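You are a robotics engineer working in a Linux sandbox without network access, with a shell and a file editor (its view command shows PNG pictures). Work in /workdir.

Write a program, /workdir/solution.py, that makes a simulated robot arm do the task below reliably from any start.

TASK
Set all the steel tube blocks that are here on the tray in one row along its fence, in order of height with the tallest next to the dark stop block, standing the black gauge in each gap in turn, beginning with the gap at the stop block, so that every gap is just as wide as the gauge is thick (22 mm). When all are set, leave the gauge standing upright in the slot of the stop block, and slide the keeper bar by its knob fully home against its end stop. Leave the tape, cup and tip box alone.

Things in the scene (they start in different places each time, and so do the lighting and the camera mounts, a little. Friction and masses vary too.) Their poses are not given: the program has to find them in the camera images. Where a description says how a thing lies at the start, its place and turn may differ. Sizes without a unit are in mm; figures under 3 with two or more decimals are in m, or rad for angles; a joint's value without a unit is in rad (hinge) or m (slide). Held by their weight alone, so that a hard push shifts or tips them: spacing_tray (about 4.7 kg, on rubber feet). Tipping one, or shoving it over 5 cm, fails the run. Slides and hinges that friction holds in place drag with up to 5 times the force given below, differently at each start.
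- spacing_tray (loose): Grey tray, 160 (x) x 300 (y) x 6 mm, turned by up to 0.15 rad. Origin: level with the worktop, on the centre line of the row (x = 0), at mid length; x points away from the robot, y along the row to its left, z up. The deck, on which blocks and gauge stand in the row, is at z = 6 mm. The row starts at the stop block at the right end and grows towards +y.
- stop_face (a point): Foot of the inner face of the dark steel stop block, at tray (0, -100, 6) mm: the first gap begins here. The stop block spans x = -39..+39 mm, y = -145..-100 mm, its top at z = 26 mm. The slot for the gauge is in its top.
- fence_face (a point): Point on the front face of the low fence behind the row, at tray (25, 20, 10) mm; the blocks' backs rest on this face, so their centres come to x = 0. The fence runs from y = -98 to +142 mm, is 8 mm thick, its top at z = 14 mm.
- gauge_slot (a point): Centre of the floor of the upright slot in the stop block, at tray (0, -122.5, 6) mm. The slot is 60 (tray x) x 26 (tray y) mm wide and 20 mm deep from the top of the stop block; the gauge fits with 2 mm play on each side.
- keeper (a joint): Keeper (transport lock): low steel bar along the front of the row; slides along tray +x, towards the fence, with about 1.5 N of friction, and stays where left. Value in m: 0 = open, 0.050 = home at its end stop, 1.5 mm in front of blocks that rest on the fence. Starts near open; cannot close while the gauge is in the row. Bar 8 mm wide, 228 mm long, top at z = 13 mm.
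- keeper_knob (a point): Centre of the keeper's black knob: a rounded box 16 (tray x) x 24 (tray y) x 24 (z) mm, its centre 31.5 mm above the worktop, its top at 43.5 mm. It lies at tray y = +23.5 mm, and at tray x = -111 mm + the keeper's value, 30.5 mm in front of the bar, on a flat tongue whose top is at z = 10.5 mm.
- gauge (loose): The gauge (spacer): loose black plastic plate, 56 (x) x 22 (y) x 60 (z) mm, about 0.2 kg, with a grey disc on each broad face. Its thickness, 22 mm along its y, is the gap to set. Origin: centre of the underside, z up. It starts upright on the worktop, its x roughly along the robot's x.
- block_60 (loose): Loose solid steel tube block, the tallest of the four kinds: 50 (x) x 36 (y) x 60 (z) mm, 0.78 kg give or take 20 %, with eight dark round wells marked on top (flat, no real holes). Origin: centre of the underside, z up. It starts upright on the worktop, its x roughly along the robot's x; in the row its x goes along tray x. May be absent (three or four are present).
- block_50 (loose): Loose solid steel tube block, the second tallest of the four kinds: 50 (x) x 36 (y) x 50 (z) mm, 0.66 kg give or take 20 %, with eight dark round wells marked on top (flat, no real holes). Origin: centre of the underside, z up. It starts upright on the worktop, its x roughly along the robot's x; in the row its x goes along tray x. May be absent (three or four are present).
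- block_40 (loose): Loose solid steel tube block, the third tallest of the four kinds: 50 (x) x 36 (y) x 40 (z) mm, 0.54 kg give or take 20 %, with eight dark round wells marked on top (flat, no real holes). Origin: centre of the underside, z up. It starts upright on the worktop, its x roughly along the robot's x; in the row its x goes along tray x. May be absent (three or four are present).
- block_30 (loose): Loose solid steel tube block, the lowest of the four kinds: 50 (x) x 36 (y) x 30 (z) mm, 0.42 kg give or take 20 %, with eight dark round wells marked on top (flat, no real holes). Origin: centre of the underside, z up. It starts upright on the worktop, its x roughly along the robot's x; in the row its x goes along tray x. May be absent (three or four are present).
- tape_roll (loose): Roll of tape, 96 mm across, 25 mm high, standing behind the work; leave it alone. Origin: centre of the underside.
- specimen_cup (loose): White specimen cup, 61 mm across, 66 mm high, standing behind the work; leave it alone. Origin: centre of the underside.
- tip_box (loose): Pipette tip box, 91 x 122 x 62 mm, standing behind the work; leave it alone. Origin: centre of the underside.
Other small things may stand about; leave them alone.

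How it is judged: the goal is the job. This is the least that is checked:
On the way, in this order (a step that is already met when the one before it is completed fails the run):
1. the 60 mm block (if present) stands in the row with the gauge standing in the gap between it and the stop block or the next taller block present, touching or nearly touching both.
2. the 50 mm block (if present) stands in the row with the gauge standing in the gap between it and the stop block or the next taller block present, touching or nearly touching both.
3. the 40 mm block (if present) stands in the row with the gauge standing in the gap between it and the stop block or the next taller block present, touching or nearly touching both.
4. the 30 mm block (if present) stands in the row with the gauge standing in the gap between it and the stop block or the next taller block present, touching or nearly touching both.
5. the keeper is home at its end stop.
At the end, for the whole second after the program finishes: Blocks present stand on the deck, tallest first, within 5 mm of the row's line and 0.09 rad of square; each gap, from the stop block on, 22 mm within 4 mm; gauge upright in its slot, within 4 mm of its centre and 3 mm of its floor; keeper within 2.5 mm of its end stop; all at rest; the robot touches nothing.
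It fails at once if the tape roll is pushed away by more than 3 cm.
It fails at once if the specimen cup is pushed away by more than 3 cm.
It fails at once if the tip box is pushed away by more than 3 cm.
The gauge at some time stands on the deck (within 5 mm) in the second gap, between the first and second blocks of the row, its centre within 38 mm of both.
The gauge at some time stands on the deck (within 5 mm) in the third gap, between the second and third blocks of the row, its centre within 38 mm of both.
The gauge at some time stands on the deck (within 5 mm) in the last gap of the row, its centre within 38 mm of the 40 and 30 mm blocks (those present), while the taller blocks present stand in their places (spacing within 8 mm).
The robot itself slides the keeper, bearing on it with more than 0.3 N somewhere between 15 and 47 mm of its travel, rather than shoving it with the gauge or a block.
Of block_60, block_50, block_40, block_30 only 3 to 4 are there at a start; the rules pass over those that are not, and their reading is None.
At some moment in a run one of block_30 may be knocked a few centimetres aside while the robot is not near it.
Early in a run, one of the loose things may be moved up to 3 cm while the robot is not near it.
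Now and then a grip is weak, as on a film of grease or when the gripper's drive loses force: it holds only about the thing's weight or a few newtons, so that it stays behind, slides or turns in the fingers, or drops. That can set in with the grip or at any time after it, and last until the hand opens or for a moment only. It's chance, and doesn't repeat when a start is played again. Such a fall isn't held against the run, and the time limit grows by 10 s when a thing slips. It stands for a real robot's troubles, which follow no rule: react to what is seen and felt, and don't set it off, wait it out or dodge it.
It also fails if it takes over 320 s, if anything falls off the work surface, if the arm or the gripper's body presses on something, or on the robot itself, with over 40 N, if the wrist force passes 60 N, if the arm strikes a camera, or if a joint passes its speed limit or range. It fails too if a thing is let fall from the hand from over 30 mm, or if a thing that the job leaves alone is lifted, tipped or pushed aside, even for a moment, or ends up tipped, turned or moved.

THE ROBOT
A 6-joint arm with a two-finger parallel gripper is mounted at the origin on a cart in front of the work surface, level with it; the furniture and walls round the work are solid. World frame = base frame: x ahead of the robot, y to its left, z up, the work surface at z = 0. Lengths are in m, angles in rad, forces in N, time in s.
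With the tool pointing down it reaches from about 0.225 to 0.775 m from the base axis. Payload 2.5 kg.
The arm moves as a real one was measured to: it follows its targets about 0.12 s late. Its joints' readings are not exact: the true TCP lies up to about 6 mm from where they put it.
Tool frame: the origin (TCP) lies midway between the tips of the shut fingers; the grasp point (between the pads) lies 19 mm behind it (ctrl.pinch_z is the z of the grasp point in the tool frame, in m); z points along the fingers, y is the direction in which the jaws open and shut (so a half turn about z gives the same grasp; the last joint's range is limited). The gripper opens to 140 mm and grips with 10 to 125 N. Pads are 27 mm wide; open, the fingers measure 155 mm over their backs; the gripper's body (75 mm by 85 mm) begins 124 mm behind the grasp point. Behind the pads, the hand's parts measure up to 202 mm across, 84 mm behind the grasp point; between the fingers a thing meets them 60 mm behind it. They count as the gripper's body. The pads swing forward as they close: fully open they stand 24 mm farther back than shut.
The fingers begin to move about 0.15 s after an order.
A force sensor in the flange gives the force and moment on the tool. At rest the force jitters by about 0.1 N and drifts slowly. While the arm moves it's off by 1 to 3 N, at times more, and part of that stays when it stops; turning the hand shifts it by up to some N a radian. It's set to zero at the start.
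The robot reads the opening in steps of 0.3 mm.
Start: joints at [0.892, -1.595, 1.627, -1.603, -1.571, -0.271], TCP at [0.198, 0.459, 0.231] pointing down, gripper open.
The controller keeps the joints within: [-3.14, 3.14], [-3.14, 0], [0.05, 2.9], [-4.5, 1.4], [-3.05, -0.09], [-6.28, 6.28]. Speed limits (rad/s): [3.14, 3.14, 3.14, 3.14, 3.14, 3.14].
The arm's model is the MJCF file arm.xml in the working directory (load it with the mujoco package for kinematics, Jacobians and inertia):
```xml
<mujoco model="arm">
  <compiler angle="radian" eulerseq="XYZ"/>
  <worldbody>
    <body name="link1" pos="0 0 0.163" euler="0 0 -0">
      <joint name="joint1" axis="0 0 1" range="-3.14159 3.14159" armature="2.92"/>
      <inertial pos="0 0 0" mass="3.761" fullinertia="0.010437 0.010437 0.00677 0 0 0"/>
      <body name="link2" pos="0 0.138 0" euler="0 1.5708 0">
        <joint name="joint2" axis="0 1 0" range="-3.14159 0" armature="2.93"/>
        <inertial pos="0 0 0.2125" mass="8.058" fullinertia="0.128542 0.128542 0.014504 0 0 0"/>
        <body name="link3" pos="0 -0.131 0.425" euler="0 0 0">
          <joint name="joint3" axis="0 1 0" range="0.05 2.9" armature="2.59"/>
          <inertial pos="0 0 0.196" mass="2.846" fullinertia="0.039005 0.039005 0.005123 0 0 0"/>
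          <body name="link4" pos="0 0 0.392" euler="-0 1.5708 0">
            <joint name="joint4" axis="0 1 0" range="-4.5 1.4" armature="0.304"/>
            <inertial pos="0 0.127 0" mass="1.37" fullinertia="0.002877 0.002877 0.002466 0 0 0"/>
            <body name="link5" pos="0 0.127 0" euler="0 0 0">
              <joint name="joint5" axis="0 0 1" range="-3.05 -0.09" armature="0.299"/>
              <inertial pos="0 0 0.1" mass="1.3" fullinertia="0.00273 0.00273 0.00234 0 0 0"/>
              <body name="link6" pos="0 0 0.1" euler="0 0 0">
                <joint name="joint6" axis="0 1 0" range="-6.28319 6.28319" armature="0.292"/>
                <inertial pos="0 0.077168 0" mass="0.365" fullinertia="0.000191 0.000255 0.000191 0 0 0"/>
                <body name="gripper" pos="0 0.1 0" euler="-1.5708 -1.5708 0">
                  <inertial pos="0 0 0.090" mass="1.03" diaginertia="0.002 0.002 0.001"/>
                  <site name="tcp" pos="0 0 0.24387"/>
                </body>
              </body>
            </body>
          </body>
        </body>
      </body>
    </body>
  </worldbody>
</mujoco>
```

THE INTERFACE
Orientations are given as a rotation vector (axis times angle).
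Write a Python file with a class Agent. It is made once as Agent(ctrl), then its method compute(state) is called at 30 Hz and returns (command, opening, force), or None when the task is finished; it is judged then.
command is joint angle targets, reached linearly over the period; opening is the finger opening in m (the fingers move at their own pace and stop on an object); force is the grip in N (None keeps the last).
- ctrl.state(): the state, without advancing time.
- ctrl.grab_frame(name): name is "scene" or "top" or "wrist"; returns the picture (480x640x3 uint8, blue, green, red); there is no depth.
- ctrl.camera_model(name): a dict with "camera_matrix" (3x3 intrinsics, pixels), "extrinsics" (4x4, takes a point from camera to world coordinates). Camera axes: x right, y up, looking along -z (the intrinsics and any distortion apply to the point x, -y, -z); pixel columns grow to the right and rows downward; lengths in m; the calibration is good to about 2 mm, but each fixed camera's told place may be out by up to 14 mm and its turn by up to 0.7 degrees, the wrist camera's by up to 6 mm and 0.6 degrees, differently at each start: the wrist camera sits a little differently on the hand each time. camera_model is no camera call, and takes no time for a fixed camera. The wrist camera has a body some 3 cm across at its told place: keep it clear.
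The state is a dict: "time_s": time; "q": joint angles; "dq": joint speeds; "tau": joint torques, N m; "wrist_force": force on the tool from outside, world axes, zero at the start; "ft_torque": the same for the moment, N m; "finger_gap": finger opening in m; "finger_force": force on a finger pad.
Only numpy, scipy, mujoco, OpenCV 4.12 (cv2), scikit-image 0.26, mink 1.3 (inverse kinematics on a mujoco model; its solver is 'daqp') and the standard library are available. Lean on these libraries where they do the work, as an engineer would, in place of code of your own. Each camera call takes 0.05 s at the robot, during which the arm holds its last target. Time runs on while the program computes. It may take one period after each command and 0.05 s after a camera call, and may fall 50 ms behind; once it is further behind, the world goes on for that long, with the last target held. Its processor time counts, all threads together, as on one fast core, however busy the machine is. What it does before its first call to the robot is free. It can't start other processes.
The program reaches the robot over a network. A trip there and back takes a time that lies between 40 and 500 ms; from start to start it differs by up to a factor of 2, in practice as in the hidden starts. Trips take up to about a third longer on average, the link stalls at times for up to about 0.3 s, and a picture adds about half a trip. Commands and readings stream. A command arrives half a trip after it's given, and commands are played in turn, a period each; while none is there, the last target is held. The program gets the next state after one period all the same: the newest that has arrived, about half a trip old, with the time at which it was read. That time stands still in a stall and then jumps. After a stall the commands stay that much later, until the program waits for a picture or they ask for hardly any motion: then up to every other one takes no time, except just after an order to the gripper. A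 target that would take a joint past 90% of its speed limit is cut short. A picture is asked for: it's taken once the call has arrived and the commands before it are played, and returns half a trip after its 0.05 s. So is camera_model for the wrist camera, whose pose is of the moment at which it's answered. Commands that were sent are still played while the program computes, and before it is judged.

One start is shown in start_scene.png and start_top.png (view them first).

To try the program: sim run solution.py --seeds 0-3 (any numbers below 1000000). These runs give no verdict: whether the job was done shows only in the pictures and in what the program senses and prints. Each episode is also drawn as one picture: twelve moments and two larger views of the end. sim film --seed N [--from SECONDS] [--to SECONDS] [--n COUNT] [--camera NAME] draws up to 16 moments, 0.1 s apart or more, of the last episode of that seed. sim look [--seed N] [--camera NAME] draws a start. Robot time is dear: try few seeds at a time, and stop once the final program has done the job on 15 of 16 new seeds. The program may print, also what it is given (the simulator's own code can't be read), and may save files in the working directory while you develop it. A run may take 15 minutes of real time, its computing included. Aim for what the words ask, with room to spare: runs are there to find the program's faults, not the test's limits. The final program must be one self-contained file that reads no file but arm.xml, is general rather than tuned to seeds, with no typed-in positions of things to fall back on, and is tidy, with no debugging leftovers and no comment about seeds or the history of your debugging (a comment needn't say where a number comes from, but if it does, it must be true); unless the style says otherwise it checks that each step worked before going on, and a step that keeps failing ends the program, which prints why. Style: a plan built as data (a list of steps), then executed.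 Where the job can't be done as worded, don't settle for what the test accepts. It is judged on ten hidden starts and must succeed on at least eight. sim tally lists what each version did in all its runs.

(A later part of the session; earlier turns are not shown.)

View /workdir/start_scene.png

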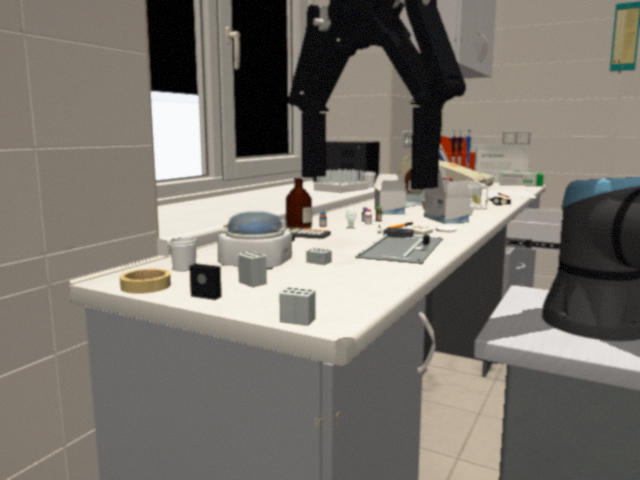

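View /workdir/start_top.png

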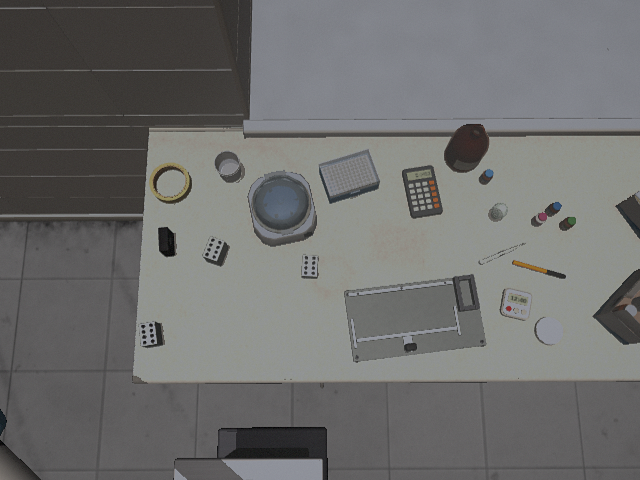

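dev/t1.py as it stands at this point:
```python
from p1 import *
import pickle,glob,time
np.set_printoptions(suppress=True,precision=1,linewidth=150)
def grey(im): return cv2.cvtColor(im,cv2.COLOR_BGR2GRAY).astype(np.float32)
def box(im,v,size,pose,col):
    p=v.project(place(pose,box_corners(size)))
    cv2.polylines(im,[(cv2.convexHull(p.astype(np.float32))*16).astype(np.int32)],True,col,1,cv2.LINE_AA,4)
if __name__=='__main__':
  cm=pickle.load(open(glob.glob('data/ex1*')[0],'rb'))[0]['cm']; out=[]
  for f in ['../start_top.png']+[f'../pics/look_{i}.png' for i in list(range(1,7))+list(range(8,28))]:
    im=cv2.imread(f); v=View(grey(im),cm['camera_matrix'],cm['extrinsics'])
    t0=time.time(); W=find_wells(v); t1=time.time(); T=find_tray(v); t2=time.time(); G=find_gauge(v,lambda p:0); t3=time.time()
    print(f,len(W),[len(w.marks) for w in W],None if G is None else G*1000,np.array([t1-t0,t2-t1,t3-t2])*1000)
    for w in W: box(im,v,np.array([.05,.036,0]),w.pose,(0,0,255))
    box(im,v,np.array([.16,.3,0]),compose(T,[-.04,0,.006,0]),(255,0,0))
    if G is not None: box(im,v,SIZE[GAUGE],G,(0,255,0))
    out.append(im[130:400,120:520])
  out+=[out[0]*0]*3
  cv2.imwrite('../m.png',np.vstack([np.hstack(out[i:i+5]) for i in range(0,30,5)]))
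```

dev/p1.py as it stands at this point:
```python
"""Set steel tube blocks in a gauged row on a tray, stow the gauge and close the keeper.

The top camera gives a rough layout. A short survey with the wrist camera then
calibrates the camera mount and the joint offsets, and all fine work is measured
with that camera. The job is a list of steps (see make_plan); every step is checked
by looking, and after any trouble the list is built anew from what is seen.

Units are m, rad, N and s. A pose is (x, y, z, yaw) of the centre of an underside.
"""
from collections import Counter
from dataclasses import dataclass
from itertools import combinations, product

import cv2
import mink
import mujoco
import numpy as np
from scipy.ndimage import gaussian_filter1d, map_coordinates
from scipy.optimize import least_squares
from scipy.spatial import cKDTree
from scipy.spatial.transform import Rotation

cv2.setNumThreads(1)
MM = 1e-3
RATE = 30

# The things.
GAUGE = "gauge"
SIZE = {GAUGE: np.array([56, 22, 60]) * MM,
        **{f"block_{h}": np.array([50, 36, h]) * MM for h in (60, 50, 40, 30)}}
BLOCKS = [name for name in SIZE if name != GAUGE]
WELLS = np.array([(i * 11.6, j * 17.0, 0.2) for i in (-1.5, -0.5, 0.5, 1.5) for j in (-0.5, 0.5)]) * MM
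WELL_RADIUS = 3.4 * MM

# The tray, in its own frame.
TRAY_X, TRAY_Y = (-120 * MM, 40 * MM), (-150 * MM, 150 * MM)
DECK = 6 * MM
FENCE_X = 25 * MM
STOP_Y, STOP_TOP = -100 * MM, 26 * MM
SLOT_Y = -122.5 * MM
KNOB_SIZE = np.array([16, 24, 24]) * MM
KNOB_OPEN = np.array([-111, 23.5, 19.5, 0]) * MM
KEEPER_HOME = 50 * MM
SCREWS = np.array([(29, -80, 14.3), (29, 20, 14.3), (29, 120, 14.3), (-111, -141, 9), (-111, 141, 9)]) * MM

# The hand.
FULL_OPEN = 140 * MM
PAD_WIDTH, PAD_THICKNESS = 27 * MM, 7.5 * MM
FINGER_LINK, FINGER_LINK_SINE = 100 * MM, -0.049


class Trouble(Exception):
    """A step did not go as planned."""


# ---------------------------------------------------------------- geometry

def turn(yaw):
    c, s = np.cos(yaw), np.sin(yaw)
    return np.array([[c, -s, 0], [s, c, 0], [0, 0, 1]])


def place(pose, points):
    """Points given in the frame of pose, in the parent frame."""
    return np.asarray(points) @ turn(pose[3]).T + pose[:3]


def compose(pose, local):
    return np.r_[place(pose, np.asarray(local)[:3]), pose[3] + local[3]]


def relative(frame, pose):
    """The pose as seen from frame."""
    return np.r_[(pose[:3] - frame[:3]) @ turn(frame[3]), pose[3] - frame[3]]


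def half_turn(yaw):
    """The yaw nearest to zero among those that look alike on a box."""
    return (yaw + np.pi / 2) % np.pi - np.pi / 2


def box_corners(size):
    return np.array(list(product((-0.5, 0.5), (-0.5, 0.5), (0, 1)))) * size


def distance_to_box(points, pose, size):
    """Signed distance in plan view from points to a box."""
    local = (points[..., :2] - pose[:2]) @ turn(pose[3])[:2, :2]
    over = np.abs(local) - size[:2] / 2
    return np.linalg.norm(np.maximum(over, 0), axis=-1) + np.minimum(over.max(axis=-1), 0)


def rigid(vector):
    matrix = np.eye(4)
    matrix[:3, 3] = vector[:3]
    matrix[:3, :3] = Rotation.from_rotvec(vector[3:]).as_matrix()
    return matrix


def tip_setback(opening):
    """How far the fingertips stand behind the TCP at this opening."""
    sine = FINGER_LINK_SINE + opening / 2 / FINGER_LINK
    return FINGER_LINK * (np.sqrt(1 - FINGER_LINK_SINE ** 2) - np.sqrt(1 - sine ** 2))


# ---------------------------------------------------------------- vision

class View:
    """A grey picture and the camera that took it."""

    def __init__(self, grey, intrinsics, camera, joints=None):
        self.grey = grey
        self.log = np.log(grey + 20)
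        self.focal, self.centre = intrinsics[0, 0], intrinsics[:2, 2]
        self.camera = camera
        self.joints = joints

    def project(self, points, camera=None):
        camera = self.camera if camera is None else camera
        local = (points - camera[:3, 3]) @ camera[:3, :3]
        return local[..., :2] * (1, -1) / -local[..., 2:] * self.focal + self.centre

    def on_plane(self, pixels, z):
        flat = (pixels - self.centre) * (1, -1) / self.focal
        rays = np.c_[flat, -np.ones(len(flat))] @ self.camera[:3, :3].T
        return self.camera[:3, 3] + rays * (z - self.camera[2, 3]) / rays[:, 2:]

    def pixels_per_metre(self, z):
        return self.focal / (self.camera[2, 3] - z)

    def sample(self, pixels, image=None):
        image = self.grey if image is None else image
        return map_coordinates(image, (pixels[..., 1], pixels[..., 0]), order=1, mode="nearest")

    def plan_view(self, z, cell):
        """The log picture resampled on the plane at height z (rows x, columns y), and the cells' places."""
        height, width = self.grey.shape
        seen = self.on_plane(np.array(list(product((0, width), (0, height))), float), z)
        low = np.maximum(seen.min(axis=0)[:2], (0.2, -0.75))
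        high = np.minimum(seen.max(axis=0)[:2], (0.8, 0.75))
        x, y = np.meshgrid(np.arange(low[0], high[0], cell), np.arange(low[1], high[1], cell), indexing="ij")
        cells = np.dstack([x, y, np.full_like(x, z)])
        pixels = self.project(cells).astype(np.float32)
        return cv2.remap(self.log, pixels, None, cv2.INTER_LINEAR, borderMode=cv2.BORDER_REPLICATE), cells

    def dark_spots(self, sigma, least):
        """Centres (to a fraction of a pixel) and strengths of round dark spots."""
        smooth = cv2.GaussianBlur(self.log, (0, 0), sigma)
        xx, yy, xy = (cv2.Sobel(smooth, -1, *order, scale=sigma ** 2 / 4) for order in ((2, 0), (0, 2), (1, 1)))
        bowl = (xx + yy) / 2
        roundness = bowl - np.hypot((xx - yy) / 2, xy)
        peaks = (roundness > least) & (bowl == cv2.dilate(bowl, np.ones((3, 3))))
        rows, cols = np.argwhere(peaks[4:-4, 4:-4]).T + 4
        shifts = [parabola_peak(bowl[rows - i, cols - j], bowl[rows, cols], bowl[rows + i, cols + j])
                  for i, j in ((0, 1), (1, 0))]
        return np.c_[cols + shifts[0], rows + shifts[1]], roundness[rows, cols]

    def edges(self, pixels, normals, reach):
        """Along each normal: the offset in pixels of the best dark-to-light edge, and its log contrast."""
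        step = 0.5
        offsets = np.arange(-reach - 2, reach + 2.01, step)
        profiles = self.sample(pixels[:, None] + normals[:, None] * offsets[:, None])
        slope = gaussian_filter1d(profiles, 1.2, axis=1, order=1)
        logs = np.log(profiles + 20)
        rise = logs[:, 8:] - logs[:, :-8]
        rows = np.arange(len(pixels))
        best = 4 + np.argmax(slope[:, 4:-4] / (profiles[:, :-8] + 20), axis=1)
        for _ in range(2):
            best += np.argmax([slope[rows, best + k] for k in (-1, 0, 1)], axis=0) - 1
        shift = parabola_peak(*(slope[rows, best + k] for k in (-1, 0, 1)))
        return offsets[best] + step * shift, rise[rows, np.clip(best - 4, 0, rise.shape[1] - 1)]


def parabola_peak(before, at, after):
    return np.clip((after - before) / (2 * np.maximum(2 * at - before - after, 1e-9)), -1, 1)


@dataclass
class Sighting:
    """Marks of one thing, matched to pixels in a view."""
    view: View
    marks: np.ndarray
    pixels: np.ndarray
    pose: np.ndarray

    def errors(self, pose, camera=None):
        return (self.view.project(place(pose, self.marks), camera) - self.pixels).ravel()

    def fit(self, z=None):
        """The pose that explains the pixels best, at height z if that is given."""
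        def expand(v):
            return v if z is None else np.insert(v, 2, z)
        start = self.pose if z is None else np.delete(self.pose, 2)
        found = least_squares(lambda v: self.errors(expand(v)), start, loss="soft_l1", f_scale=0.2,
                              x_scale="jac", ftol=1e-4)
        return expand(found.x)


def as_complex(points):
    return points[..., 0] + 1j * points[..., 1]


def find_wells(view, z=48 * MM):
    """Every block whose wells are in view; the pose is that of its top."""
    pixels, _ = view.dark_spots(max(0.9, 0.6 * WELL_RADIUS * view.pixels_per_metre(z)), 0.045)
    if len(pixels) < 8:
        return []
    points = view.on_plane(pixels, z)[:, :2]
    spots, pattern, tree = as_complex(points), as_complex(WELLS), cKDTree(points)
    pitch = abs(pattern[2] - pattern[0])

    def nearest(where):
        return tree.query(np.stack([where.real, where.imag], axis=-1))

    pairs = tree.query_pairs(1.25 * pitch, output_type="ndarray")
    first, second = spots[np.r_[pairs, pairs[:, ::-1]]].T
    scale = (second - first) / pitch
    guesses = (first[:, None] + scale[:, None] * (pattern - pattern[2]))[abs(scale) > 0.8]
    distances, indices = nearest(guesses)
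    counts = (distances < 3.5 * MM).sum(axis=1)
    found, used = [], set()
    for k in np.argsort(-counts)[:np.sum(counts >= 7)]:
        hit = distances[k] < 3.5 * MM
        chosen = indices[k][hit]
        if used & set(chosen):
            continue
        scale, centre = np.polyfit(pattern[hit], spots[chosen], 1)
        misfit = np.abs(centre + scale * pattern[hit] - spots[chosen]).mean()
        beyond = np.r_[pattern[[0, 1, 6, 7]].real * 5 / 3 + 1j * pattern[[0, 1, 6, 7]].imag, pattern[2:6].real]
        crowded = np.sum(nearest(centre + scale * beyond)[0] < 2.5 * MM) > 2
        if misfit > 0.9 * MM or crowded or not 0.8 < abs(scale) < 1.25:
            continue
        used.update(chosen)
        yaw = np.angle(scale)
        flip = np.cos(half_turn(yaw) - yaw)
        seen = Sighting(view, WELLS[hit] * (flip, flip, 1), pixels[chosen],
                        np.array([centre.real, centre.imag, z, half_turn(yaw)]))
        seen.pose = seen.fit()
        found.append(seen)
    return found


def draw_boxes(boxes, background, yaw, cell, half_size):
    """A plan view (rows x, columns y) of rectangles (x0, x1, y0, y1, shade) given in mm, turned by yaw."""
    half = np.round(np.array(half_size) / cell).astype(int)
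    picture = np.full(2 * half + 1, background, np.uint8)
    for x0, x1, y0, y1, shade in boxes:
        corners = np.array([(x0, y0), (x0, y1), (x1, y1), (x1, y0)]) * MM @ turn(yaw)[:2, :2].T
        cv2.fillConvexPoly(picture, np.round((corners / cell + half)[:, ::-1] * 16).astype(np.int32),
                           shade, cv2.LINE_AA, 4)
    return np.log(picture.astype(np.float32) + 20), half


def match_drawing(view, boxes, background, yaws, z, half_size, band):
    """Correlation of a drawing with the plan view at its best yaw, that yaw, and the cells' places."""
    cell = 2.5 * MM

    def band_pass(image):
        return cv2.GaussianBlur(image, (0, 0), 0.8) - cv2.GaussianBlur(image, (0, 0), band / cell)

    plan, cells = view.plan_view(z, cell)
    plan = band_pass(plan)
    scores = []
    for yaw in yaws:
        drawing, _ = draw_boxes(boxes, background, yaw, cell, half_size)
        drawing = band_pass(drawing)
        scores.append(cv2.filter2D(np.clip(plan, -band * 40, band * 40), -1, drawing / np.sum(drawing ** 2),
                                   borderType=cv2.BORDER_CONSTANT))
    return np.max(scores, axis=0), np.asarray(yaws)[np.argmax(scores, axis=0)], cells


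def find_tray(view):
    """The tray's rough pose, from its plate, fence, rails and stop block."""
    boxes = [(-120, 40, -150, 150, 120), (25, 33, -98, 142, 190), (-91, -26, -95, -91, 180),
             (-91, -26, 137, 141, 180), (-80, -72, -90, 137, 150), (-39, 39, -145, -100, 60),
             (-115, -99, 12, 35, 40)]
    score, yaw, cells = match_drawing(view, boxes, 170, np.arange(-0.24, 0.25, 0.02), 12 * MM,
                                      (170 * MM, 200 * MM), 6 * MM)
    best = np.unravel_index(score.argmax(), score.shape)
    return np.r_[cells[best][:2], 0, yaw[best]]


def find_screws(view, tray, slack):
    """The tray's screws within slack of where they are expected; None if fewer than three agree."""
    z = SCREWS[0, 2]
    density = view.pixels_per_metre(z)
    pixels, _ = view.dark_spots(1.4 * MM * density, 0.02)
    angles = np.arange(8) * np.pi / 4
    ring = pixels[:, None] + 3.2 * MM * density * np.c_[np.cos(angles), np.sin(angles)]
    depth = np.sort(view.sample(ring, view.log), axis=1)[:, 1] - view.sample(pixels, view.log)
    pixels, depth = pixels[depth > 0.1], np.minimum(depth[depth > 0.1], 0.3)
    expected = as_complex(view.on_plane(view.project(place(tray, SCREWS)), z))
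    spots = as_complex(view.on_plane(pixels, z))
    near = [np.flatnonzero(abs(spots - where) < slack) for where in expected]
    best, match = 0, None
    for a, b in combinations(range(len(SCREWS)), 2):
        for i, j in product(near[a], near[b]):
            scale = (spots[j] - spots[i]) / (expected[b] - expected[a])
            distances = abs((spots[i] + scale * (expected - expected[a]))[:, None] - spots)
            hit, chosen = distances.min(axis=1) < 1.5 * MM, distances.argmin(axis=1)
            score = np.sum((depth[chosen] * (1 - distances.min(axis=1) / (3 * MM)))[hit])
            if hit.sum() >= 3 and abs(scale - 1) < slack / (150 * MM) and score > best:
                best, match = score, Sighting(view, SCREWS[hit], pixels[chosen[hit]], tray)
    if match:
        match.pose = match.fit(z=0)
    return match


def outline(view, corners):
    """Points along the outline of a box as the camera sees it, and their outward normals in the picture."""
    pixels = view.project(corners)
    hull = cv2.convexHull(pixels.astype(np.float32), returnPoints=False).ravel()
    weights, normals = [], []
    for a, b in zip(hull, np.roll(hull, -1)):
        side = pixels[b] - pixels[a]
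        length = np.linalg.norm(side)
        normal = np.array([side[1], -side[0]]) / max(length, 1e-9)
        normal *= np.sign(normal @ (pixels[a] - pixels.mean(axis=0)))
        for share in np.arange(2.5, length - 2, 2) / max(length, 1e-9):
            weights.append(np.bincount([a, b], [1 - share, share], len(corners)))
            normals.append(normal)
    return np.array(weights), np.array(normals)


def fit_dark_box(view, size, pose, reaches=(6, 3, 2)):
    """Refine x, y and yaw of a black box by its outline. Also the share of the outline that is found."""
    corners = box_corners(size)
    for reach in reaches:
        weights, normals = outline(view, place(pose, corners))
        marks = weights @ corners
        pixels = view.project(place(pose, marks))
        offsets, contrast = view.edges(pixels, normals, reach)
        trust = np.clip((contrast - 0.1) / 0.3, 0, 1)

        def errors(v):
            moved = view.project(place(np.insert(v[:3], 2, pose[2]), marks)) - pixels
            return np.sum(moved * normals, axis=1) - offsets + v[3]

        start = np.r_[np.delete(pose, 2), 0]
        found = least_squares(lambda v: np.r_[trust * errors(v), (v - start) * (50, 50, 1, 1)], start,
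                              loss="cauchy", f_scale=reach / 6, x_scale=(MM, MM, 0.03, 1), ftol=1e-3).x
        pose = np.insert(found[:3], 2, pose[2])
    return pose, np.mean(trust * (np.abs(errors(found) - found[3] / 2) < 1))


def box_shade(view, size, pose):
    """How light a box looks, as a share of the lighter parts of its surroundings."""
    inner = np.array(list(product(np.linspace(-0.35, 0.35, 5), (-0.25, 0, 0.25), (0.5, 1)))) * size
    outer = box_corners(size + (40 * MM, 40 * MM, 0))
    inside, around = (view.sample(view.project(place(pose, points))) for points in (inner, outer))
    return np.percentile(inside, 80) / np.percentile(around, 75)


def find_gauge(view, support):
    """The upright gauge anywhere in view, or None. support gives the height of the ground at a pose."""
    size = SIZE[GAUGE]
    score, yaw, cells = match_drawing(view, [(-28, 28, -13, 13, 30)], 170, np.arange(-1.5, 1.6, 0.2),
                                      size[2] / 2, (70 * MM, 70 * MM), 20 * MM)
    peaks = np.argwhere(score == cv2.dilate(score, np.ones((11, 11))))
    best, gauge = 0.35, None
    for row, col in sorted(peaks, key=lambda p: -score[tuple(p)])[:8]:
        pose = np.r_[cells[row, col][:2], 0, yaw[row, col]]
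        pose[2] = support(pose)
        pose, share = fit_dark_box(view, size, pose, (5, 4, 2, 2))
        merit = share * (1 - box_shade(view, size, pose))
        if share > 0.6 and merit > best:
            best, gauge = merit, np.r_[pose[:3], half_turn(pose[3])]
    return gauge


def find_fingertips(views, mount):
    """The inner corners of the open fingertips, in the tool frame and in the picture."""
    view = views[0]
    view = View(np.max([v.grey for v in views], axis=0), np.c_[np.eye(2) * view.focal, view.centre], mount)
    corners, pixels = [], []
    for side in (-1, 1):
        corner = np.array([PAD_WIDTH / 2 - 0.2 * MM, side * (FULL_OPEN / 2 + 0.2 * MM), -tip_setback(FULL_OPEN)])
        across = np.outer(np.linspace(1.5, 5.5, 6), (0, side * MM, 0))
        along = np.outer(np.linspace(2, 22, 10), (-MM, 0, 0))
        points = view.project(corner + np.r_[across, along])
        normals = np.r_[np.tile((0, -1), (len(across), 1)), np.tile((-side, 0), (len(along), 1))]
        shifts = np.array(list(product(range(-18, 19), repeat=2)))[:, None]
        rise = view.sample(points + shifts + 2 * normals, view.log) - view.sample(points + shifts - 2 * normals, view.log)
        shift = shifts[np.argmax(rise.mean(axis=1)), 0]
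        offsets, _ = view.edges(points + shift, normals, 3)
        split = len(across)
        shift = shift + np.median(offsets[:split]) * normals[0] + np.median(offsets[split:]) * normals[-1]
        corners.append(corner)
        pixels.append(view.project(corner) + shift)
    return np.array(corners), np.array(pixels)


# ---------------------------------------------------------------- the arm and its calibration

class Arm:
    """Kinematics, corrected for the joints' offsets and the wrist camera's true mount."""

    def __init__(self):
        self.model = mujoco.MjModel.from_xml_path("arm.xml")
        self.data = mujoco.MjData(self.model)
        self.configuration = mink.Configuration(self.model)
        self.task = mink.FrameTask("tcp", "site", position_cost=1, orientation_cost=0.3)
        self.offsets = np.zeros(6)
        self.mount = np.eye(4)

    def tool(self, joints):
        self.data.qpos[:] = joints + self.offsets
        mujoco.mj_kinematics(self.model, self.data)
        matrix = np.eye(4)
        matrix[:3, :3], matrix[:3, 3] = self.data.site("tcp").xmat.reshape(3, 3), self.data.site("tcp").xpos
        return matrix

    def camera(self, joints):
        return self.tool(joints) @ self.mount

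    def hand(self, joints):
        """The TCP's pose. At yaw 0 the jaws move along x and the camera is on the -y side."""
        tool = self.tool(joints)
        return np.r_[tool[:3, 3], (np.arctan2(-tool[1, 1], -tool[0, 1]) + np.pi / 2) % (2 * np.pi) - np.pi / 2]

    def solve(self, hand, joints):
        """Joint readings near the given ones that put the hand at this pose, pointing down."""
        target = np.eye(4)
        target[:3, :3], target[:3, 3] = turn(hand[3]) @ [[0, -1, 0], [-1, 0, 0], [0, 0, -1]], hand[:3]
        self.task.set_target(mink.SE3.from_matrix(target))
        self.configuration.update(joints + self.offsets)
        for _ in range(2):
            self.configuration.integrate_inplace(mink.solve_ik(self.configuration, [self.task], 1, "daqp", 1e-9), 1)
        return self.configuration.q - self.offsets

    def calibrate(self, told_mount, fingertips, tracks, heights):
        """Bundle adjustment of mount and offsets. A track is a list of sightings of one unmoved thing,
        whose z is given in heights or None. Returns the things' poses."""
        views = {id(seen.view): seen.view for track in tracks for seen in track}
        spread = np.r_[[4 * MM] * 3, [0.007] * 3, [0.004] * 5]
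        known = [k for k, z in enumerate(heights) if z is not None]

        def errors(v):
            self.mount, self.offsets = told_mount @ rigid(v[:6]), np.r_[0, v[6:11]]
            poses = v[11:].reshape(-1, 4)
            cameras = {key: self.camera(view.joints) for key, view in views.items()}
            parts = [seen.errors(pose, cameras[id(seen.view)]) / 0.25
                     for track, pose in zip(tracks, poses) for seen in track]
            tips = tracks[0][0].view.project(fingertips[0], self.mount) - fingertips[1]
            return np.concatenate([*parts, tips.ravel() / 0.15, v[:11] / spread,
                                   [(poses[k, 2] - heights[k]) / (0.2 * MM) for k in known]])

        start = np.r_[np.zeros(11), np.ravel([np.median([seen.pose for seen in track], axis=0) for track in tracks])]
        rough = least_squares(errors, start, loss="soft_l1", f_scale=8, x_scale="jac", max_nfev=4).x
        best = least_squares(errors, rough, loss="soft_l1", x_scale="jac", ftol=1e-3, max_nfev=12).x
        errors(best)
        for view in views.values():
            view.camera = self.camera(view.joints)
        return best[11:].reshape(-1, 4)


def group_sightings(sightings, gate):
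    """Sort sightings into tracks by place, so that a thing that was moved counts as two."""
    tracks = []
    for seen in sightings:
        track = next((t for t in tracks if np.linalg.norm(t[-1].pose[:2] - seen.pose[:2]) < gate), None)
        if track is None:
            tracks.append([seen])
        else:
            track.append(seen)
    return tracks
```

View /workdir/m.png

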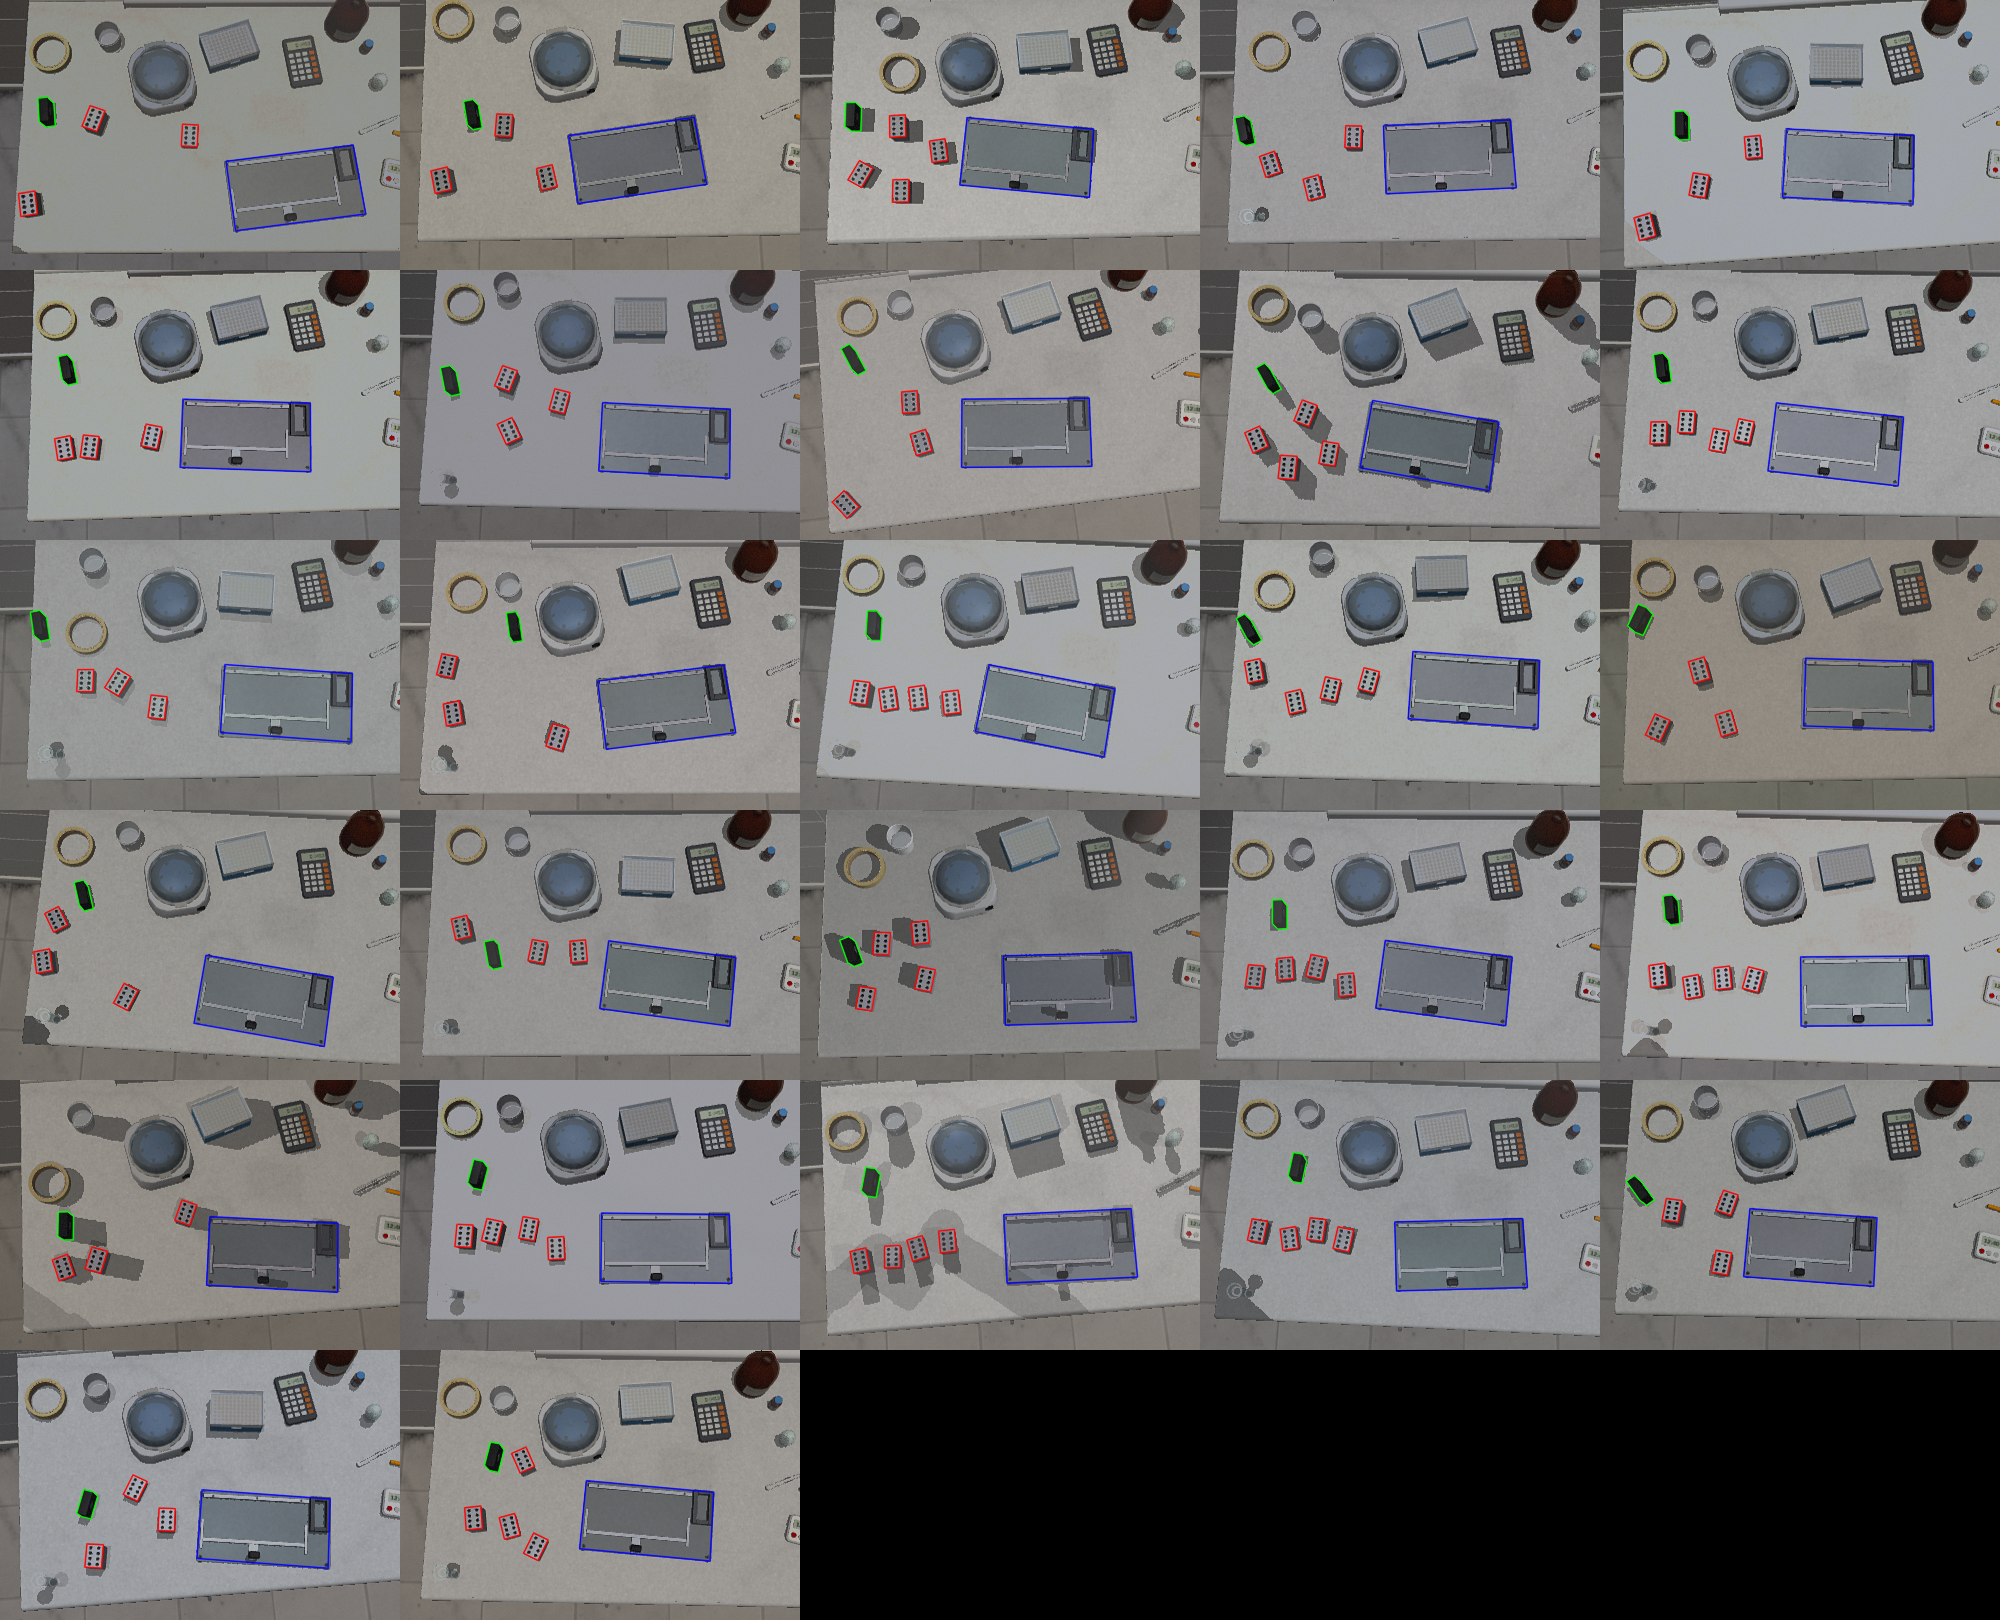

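```bash
cd /workdir/dev; cat > t2.py <<'E'
from t1 import *
for f,idx in (('ex2',[3,15,9,7,6,2]),('ex2',[0,14,8,10,7]),('ex1',[2,3,4,5,7,8])):
    R=[x for x in pickle.load(open(glob.glob(f'data/{f}*')[0],'rb')) if x['n']=='wrist']
    K=R[0]['cm']['camera_matrix']; X=np.linalg.inv(R[0]['T'])@R[0]['cm']['extrinsics']
    arm=Arm(); arm.mount=X
    mk=lambda x:View(grey(x['im']),K,arm.camera(x['st']['q']),x['st']['q'])
    V=[mk(R[i]) for i in idx]
    S=[]
    for v in V:
        T=find_tray(v); s=find_screws(v,T,8*MM); print(T*1000, s and (len(s.marks),s.pose*1000))
        if s: S.append(s)
    W=[w for v in V for w in find_wells(v)]
    tr=[S]+group_sightings(W,.015); tips=find_fingertips(V,X); print(tips[1],[len(t) for t in tr])
    t0=time.time(); P=arm.calibrate(X,tips,tr,[0]+[None]*(len(tr)-1)); print(time.time()-t0); print(P*1000,arm.offsets*1000,(arm.mount-X)[:3,3]*1000)
    P=arm.calibrate(X,tips,tr,[0]+list(np.round(P[1:,2],2))); print(P*1000,arm.offsets*1000,(arm.mount-X)[:3,3]*1000,'touch',arm.hand(R[-1]['st']['q'])*1000)
    if idx[0]==0: continue
    for i,x in enumerate(R):
        v=mk(x); s=find_screws(v,P[0],3*MM); g=find_gauge(v,lambda p:0)
        print(i,s and (len(s.marks),(s.pose-P[0])*1000),'G',g if g is None else g*1000,[min(((w.pose-p)*1000 for p in P[1:]),key=np.linalg.norm) for w in find_wells(v)])
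E
python t2.py | sed 's/array//g'
```

```text
[615.  174.9   0.  -60. ] None
[671.3  -5.    0.  -80. ] None
[ 493.8 -312.5    0.    20. ] (5, ([ 493.9, -312.8,    0. ,    2.9]))
[ 492.5 -312.2    0.    20. ] (5, ([ 492.5, -311.9,    0. ,    9.2]))
[ 492.5 -310.1    0.    20. ] (4, ([ 493. , -311.1,    0. ,    9. ]))
[ 657.5  250.8    0.  -120. ] None
[[234.  272.3]
 [481.8 271.8]] [3, 3, 3, 3, 2]
0.17262029647827148
[[ 491.6 -313.1   -0.     2.4]
 [ 437.3  148.4   29.6 -161. ]
 [ 475.4   13.6   49.6 -216.2]
 [ 579.    22.7   59.6   75.3]
 [ 559.9  112.4   39.7  -53.4]] [ 0.   3.3  3.4 -4.5 -0.2  5.1] [-0.5 -1.   2.1]
[[ 491.9 -313.2    0.3    1.8]
 [ 437.6  148.5   30.4 -161.9]
 [ 475.7   13.7   50.3 -217. ]
 [ 579.2   22.7   60.3   74.5]
 [ 560.2  112.4   40.5  -54.4]] [ 0.   4.6  0.2 -1.3 -0.   3.6] [-0.3 -0.5  2. ] touch [ 479.9 -299.8    6.9   -3.4]
0 None G [544.  181.7   0.  358.3] [([-0.3,  0.1, -0.6, -0.5]), ([-0.2,  0.1, -0.5, -0.6]), ([-0.5,  0.3,  0.7, -0. ])]
1 None G [525.3 172.5   0.  357.8] [([-0.1,  0. , -0.3,  0.1]), ([ 0. ,  0. , -0.4,  0.4])]
2 None G [525.5 172.7   0.  359.4] [([-0. , -0. , -0.3, -0.2]), ([-0. ,  0.1, -0.3,  0.6]), ([-0. , -0. ,  0.1, -0.1]), ([ 0.1,  0.1, -0.2,  0.1])]
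3 None G None [([-0.1, -1.4,  2.2, -2.4]), ([-0.1, -0.1,  0.3,  0.4]), ([-0. , -0.1,  0.1,  1.6])]
4 (3, ([-0.1,  0. , -0.3, -0.1])) G None [([ 0.2, -1.3,  1.4,  4.7])]
5 (3, ([-0. , -0.1, -0.3, -0. ])) G None []
6 (4, ([-0.1,  0.2, -0.3, -0.7])) G None []
7 (5, ([ 0. , -0.1, -0.3, -0.3])) G None []
8 (4, ([ 0.1, -0.2, -0.3, -0.6])) G None []
9 (5, ([ 0. ,  0.1, -0.3, -0.2])) G None []
10 (5, ([-0.1, -0.1, -0.3, -0.1])) G None []
11 (3, ([ 0.1, -0.3, -0.3,  2.1])) G None []
12 (3, ([-0.1, -0.1, -0.3,  0.4])) G None []
13 None G None [([-0. , -0.1, -0.3, -0.2]), ([-0.1, -0.1,  0.1, -1.7]), ([-0. , -0.1, -0.1,  1.8])]
14 None G [525.1 172.2   0.  357.6] [([ 0.1, -0.2, -0. ,  1.1]), ([ 0. , -0.1,  0.1, -1.5]), ([ 0.5, -0.1, -1.3, -0.3]), ([-0.4,  0.2,  0.7,  2.6])]
15 None G [525.3 172.6   0.  358.9] [([-0.,  0.,  0.,  0.]), ([ 0.4, -0.1, -0.7, -2.1]), ([ 0. ,  0. , -0.1,  0.1]), ([-0. , -0. , -0.1,  0.3])]
16 None G [525.1 172.7   0.  357.3] [([-0.4,  0.1, -0.6, -0.4]), ([-0.4,  0.2,  0.1,  0.7]), ([-0.3,  0.2,  0. , -0.7])]
17 None G [525.3 172.6   0.  358.7] [([-0. ,  0.1, -0.2, -0.2]), ([ 0.1,  0.1, -0.5,  1. ])]
18 (3, ([-0.1, -0. , -0.3,  0. ])) G None []
19 (3, ([ 0.1, -0.3, -0.3, -0. ])) G None []
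20 (3, ([ 0.2, -0.3, -0.3, -0.7])) G None []
[667.5 404.9   0.  -40. ] None
[ 610.   133.7    0.  -140. ] None
[ 498.8 -312.5    0.   -20. ] (4, ([ 494.4, -313.4,    0. ,    9.9]))
[ 492.5 -315.5    0.    20. ] (5, ([ 492.1, -314.5,    0. ,    5.6]))
[ 492.5 -312.2    0.    20. ] (5, ([ 492.5, -311.9,    0. ,    9.2]))
[[234.1 272.2]
 [481.8 271.8]] [3, 2, 2, 2, 1]
0.08006119728088379
[[ 491.6 -313.    -0.1    3. ]
 [ 437.1  148.4   30.1 -161.5]
 [ 578.5   23.1   60.4   77.5]
 [ 559.7  112.5   39.8  -53.3]
 [ 475.3   13.7   50.1 -214.5]] [ 0.   4.2  0.7 -0.8 -0.   3. ] [-0.3 -0.8  2.4]
[[ 491.9 -313.     1.7    5.2]
 [ 437.2  148.6   30.9 -159.5]
 [ 579.2   23.2   61.3   79.1]
 [ 560.4  112.9   40.   -51.4]
 [ 475.9   13.2   49.8 -212.2]] [ 0.   2.5  0.2 -0.2  0.3  1.6] [ 0.4 -0.2  1.8] touch [ 479.9 -299.7    7.9   -1.4]
[ 585.  -104.6    0.   -20. ] None
[ 537.5 -214.6    0.  -120. ] (5, ([ 539.3, -212.9,    0. , -128.3]))
[ 540. -213.    0. -140.] (4, ([ 539.5, -213.1,    0. , -126.4]))
[ 537.5 -215.5    0.  -120. ] (5, ([ 539.3, -212.8,    0. , -127.2]))
[613.9 337.3   0.  120. ] None
[ 543.9 -207.7    0.  -140. ] (4, ([ 541.6, -205.5,    0. , -128.9]))
[[237.4 276.4]
 [480.8 278.1]] [4, 3, 2, 2, 4]
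0.09083390235900879
[[ 536.6 -209.9    2.5 -130.9]
 [ 423.1   82.2   51.8  -19.5]
 [ 466.2  177.3   31.1 -530.2]
 [ 568.    87.8   62.5   24.6]
 [ 512.4   -2.1   41.5  116.7]] [ 0.  -0.1 -1.  -2.5 -3.6  3.7] [ 3.4 -1.2 -0.4]
[[ 536.4 -210.1    1.1 -131.3]
 [ 423.1   82.2   49.8  -20.5]
 [ 466.1  177.1   29.9 -530.1]
 [ 568.2   87.5   60.7   24.6]
 [ 512.4   -2.4   39.9  116.4]] [ 0.   1.1 -0.8 -2.6 -3.9  4.3] [ 3.4 -1.1  0.4] touch [ 450.2 -151.8  120.1 4707.3]
0 None G None [([ -2.4,   3.5,   5.3, -13.4])]
1 None G [599.4 194.9   0.  -30.4] [([-0.1,  1.9,  2.2, -3.9]), ([-0.3,  1. ,  2.3, -1.5]), ([-0.6,  0.8,  0.9, -5.1]), ([-0.4,  1.2,  0.8, -4.2])]
2 None G [599.  195.    0.  -21.7] [([-0. ,  0.2,  0.9, -0.6]), ([-0.1, -0.1,  0.6,  1.7]), ([-0.8,  0.5,  2.1, -2.6]), ([-0.7,  1.6,  3.3, -4.5])]
3 (5, ([ 0.3,  0. , -1.1, -2.3])) G None [([-0. , -0.1,  0.2,  1.1]), ([-0.5, -0.4,  1.3,  1.1]), ([-0.4,  0.1,  1.7,  0.8])]
4 (4, ([ 0.7, -0.4, -1.1,  0.3])) G None [([-0.4, -0.3,  1.6,  1.5])]
5 (5, ([ 0.5, -0.1, -1.1, -0.7])) G None []
6 None G [599.3 195.    0.  -33. ] [([-0.1,  0.7,  1. , -6.5]), ([-0.3,  0.3,  1.2,  2.1]), ([-0.7,  0.7,  1.1, -4. ])]
7 None G [598.3 195.1   0.  -18.6] [([-0.2,  0.5,  1.7, -1.4]), ([-0.4,  0.5,  0.9,  0.8]), ([-0.4,  0.1,  1.1, -2. ])]
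8 (4, ([-0.2, -0.3, -1.1, -0.7])) G None []
9 (4, ([-0.1, -0.4, -1.1, -0.1])) G None [([ 0.4,  0.1, -1.8, -1.9]), ([-0.3, -0.4,  0.3,  2.5])]
10 (3, ([-0.3, -0.6, -1.1,  0.1])) G None [([ 0.4, -0. , -1.7, -1.5]), ([-0. , -0.1, -0.4, -0.3])]
```

```bash
cd /workdir/dev; python - <<'E'
s=open('p1.py').read()
a=s.index("        start = np.r_[np.zeros(11)"); b=s.index("        for view in views.values():")
s=s[:a]+'''        best = np.r_[np.zeros(11), np.ravel([np.median([seen.pose for seen in track], axis=0) for track in tracks])]
        best = robust_fit(errors, best, 1, rounds=4, exempt=4 + 11 + len(known))
        errors(best)
'''+s[b:]
s=s.replace('''def tip_setback(''','''def robust_fit(errors, start, scale, rounds=3, exempt=0):
    """Least squares in which errors well above scale lose weight, except for the last exempt ones."""
    weights = 1
    for _ in range(rounds):
        start = least_squares(lambda v: weights * errors(v), start, x_scale="jac", ftol=1e-4).x
        weights = (1 + (errors(start) / scale) ** 2) ** -0.5
        weights[len(weights) - exempt:] = 1
    return start


def tip_setback(''')
a=s.index("        found = least_squares(lambda v: self.errors(expand(v))"); b=s.index("\n\ndef as_complex")
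s=s[:a]+"        return expand(robust_fit(lambda v: self.errors(expand(v)), start, 0.2))\n"+s[b:]
open('p1.py','w').write(s)
E
python t2.py | sed 's/array//g' | grep -v '^[0-9]* (.*G None \[\]'
cat > t3.py <<'E'
from t1 import *
R=[x for x in pickle.load(open(glob.glob(f'data/ex2*')[0],'rb')) if x['n']=='wrist']
x=R[0]; v=View(grey(x['im']),x['cm']['camera_matrix'],x['cm']['extrinsics'])
score, yaw, cells = match_drawing(v, [(-28, 28, -13, 13, 30)], 170, np.arange(-1.5, 1.6, 0.2),.03, (70 * MM, 70 * MM), 20 * MM)
peaks = np.argwhere(score == cv2.dilate(score, np.ones((11, 11))))
for r,c in sorted(peaks, key=lambda p: -score[tuple(p)])[:8]:
    p,s=fit_dark_box(v,SIZE[GAUGE],np.r_[cells[r,c][:2],0,yaw[r,c]],(5,4,2,2)); print(score[r,c],cells[r,c]*1000,yaw[r,c],p*1000,s,box_shade(v,SIZE[GAUGE],p))
E
python t3.py
```

```text
[615.  174.9   0.  -60. ] None
[671.3  -5.    0.  -80. ] None
[ 493.8 -312.5    0.    20. ] (5, ([ 493.8, -313. ,    0. ,    8.4]))
[ 492.5 -312.2    0.    20. ] (5, ([ 492.5, -311.1,    0. ,   11. ]))
[ 492.5 -310.1    0.    20. ] (4, ([ 493.1, -311.2,    0. ,    9. ]))
[ 657.5  250.8    0.  -120. ] None
[[234.  272.3]
 [481.8 271.8]] [3, 3, 3, 3, 2]
0.13341856002807617
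[[ 491.7 -313.2   -0.     2.6]
 [ 437.4  148.4   29.6 -160.7]
 [ 475.5   13.6   49.6 -216. ]
 [ 579.1   22.7   59.7   75.9]
 [ 560.   112.4   39.7  -53.2]] [ 0.   3.5  3.1 -4.3 -0.1  4.8] [-0.5 -0.9  2.1]
[[ 491.8 -313.     0.1    2.5]
 [ 437.3  148.4   30.  -160.7]
 [ 475.5   13.7   49.9 -216.1]
 [ 578.9   22.8   60.    75.8]
 [ 559.9  112.5   40.   -53.2]] [ 0.   3.   3.1 -4.   0.   4.9] [-0.5 -0.9  2.1] touch [ 479.6 -299.5    6.8   -4.7]
0 None G [543.7 181.7   0.  359.3] [([-0.2,  0.1, -0.6, -0.7]), ([ 0. ,  0. , -0.4, -0.8]), ([-0.3,  0.2,  0.8, -0.7])]
1 None G [524.9 172.5   0.  359. ] [([-0. ,  0. , -0.3, -0.1]), ([ 0. , -0. , -0.2,  0.2])]
2 None G None [([-0. , -0. , -0.4, -0.3]), ([-0.1,  0.2, -0.5,  0.6]), ([-0. , -0. ,  0.1, -0.4]), ([ 0. ,  0. , -0.1,  0.2])]
3 None G None [([-0. , -0.8,  1.3, -2.2]), ([-0. , -0. ,  0. ,  0.6]), ([ 0. ,  0. , -0.1,  1.6])]
4 (3, ([-0. ,  0.1, -0.1,  0.1])) G None [([ 0. , -1. ,  1. ,  4.6])]
13 None G None [([ 0. , -0. , -0.5, -0.3]), ([-0.2, -0.1,  0.3, -1.5]), ([-0.1, -0. ,  0. ,  1.5])]
14 None G [524.4 172.2   0.  358.6] [([-0. , -0.1, -0.1,  0.7]), ([-0.1, -0. ,  0. , -1.7]), ([ 0.3, -0. , -0.8, -0.3]), ([-0.5,  0.3,  0.9,  1.8])]
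15 None G [524.8 172.5   0.  360.1] [([-0. , -0. , -0.1, -0.1]), ([ 0.3, -0.1, -0.5, -1.5]), ([-0.1, -0. ,  0.3,  0.2]), ([-0. ,  0. , -0.1,  0.2])]
16 None G [524.9 172.7   0.  358.4] [([-0.2,  0.1, -0.7, -0.6]), ([-0.1,  0.1,  0. ,  0.3]), ([-0.1,  0.1,  0.2, -0.9])]
17 None G [524.9 172.5   0.  359.9] [([-0. ,  0.1, -0.2, -0.4]), ([ 0.1,  0. , -0.3,  0.8])]
[667.5 404.9   0.  -40. ] None
[ 610.   133.7    0.  -140. ] None
[ 498.8 -312.5    0.   -20. ] (4, ([ 494.4, -313.1,    0. ,   10.8]))
[ 492.5 -315.5    0.    20. ] (5, ([ 492.3, -314.8,    0. ,    6.8]))
[ 492.5 -312.2    0.    20. ] (5, ([ 492.5, -311.1,    0. ,   11. ]))
[[234.1 272.2]
 [481.8 271.8]] [3, 2, 2, 2, 1]
0.18209171295166016
[[ 491.5 -313.1    0.     2.9]
 [ 437.1  148.3   29.8 -161.7]
 [ 578.7   22.8   60.1   77.4]
 [ 559.8  112.4   39.6  -53.2]
 [ 475.3   13.5   49.8 -214.9]] [ 0.   3.4  2.8 -3.4 -0.4  4.7] [-0.4 -1.   2.1]
[[ 491.5 -313.1    0.     2.9]
 [ 437.1  148.3   30.  -161.7]
 [ 578.7   22.8   60.    77.3]
 [ 559.7  112.4   40.   -53.1]
 [ 475.3   13.6   50.  -214.9]] [ 0.   3.4  2.7 -3.3 -0.4  4.7] [-0.4 -1.   2.1] touch [ 479.4 -299.5    6.7   -4.6]
[ 585.  -104.6    0.   -20. ] None
[ 537.5 -214.6    0.  -120. ] (5, ([ 539.3, -212.9,    0. , -128.3]))
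[ 540. -213.    0. -140.] (4, ([ 539.6, -213.1,    0. , -126.6]))
[ 537.5 -215.5    0.  -120. ] (5, ([ 539.4, -212.9,    0. , -127. ]))
[613.9 337.3   0.  120. ] None
[ 543.9 -207.7    0.  -140. ] (4, ([ 541.5, -205.6,    0. , -129.4]))
[[237.4 276.4]
 [480.8 278.1]] [4, 3, 2, 2, 4]
0.27587366104125977
[[ 535.6 -207.1   -0.  -126.2]
 [ 421.1   83.7   50.   -15.8]
 [ 463.3  178.5   30.  -525.2]
 [ 565.7   89.8   60.    29.1]
 [ 510.4    0.1   39.9  122.2]] [ 0.   2.   4.3 -3.9 -0.4  5. ] [ 4.8 -0.7 -0.6]
[[ 535.5 -207.1   -0.  -126.3]
 [ 421.    83.7   50.   -15.9]
 [ 463.3  178.5   30.  -525.2]
 [ 565.6   89.8   60.    29. ]
 [ 510.3    0.    40.   122.1]] [ 0.   1.8  4.3 -3.9 -0.5  5.1] [ 4.8 -0.7 -0.6] touch [ 449.3 -149.7  117.5 4706.5]
0 None G None [([-0.4,  0.7,  0.8, -4.5])]
1 None G [595.8 197.1   0.  -23. ] [([0.1, 1. , 1.7, 0.1]), ([0. , 0.2, 0.8, 0.2]), ([ 0.4, -0.6, -0.7, -0.8]), ([ 0.2, -0.4, -0.4, -0.3])]
2 None G [595. 197.   0. -16.] [([ 0. , -0.1, -0.3,  1.1]), ([ 0.1, -0.1, -1.2,  1.8]), ([ 0. , -0. , -0. , -0.7]), ([-0.3,  0.6,  1.2, -2.1])]
3 (5, ([-0. , -0. ,  0. ,  0.1])) G None [([-0. ,  0.3, -1.2,  0.6]), ([ 0.2,  0.1, -0.5,  0.5]), ([ 0. ,  0.1, -0.3, -0. ])]
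4 (4, ([ 0.1, -0. ,  0. ,  1.2])) G None [([ 0.1, -0. , -0.3,  0.7])]
6 None G [595.5 197.3   0.  -25.8] [([ 0.2,  0.1,  0.2, -2.7]), ([ 0.1, -0.1, -0.3,  3.5]), ([ 0.4, -0.4, -0.6,  0.3])]
7 None G [594.9 197.    0.  -14.2] [([-0. ,  0.1,  0.2, -1.3]), ([ 0.2, -0.3, -0.5, -0.1]), ([ 0.1,  0. , -0.3, -1.8])]
9 (4, ([-0.1, -0. ,  0. , -0.9])) G None [([ 0.3,  0.4, -0.7,  0.5]), ([ 0.1,  0.3, -0.6,  2.5])]
10 (3, ([-0.2,  0. ,  0. , -0.2])) G None [([ 0.2,  0.3, -0.6,  1. ]), ([ 0.1,  0.2, -0.5,  0. ])]
0.6041513 [310.  271.1  30. ] -1.3 [  308.    274.4     0.  -1527.7] 0.010309278 0.15846501
0.5690554 [547.5 188.6  30. ] 0.2999999999999996 [545.2 184.8   0.  366. ] 1.0 0.31402376
0.45861256 [595.  276.1  30. ] 1.2999999999999994 [ 592.4  277.9    0.  1420.5] 0.14363675 0.2559182
0.43837512 [252.5 431.1  30. ] 1.2999999999999994 [ 254.6  431.5    0.  1133. ] 0.014815025 0.15645298
0.40268672 [347.5 453.6  30. ] 0.09999999999999964 [348.5 454.2   0.   98.4] 0.060606062 0.2112996
0.38918802 [322.5 461.1  30. ] -0.5000000000000002 [ 315.1  483.5    0.  -433.6] 0.10204082 0.42895734
0.37702793 [267.5 323.6  30. ] -0.9000000000000001 [ 268.4  329.4    0.  -776.9] 0.36363637 0.1860957
0.37587944 [312.5 111.1  30. ] -1.5 [  303.2   112.2     0.  -1552.7] 0.4284787 0.5279943
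```

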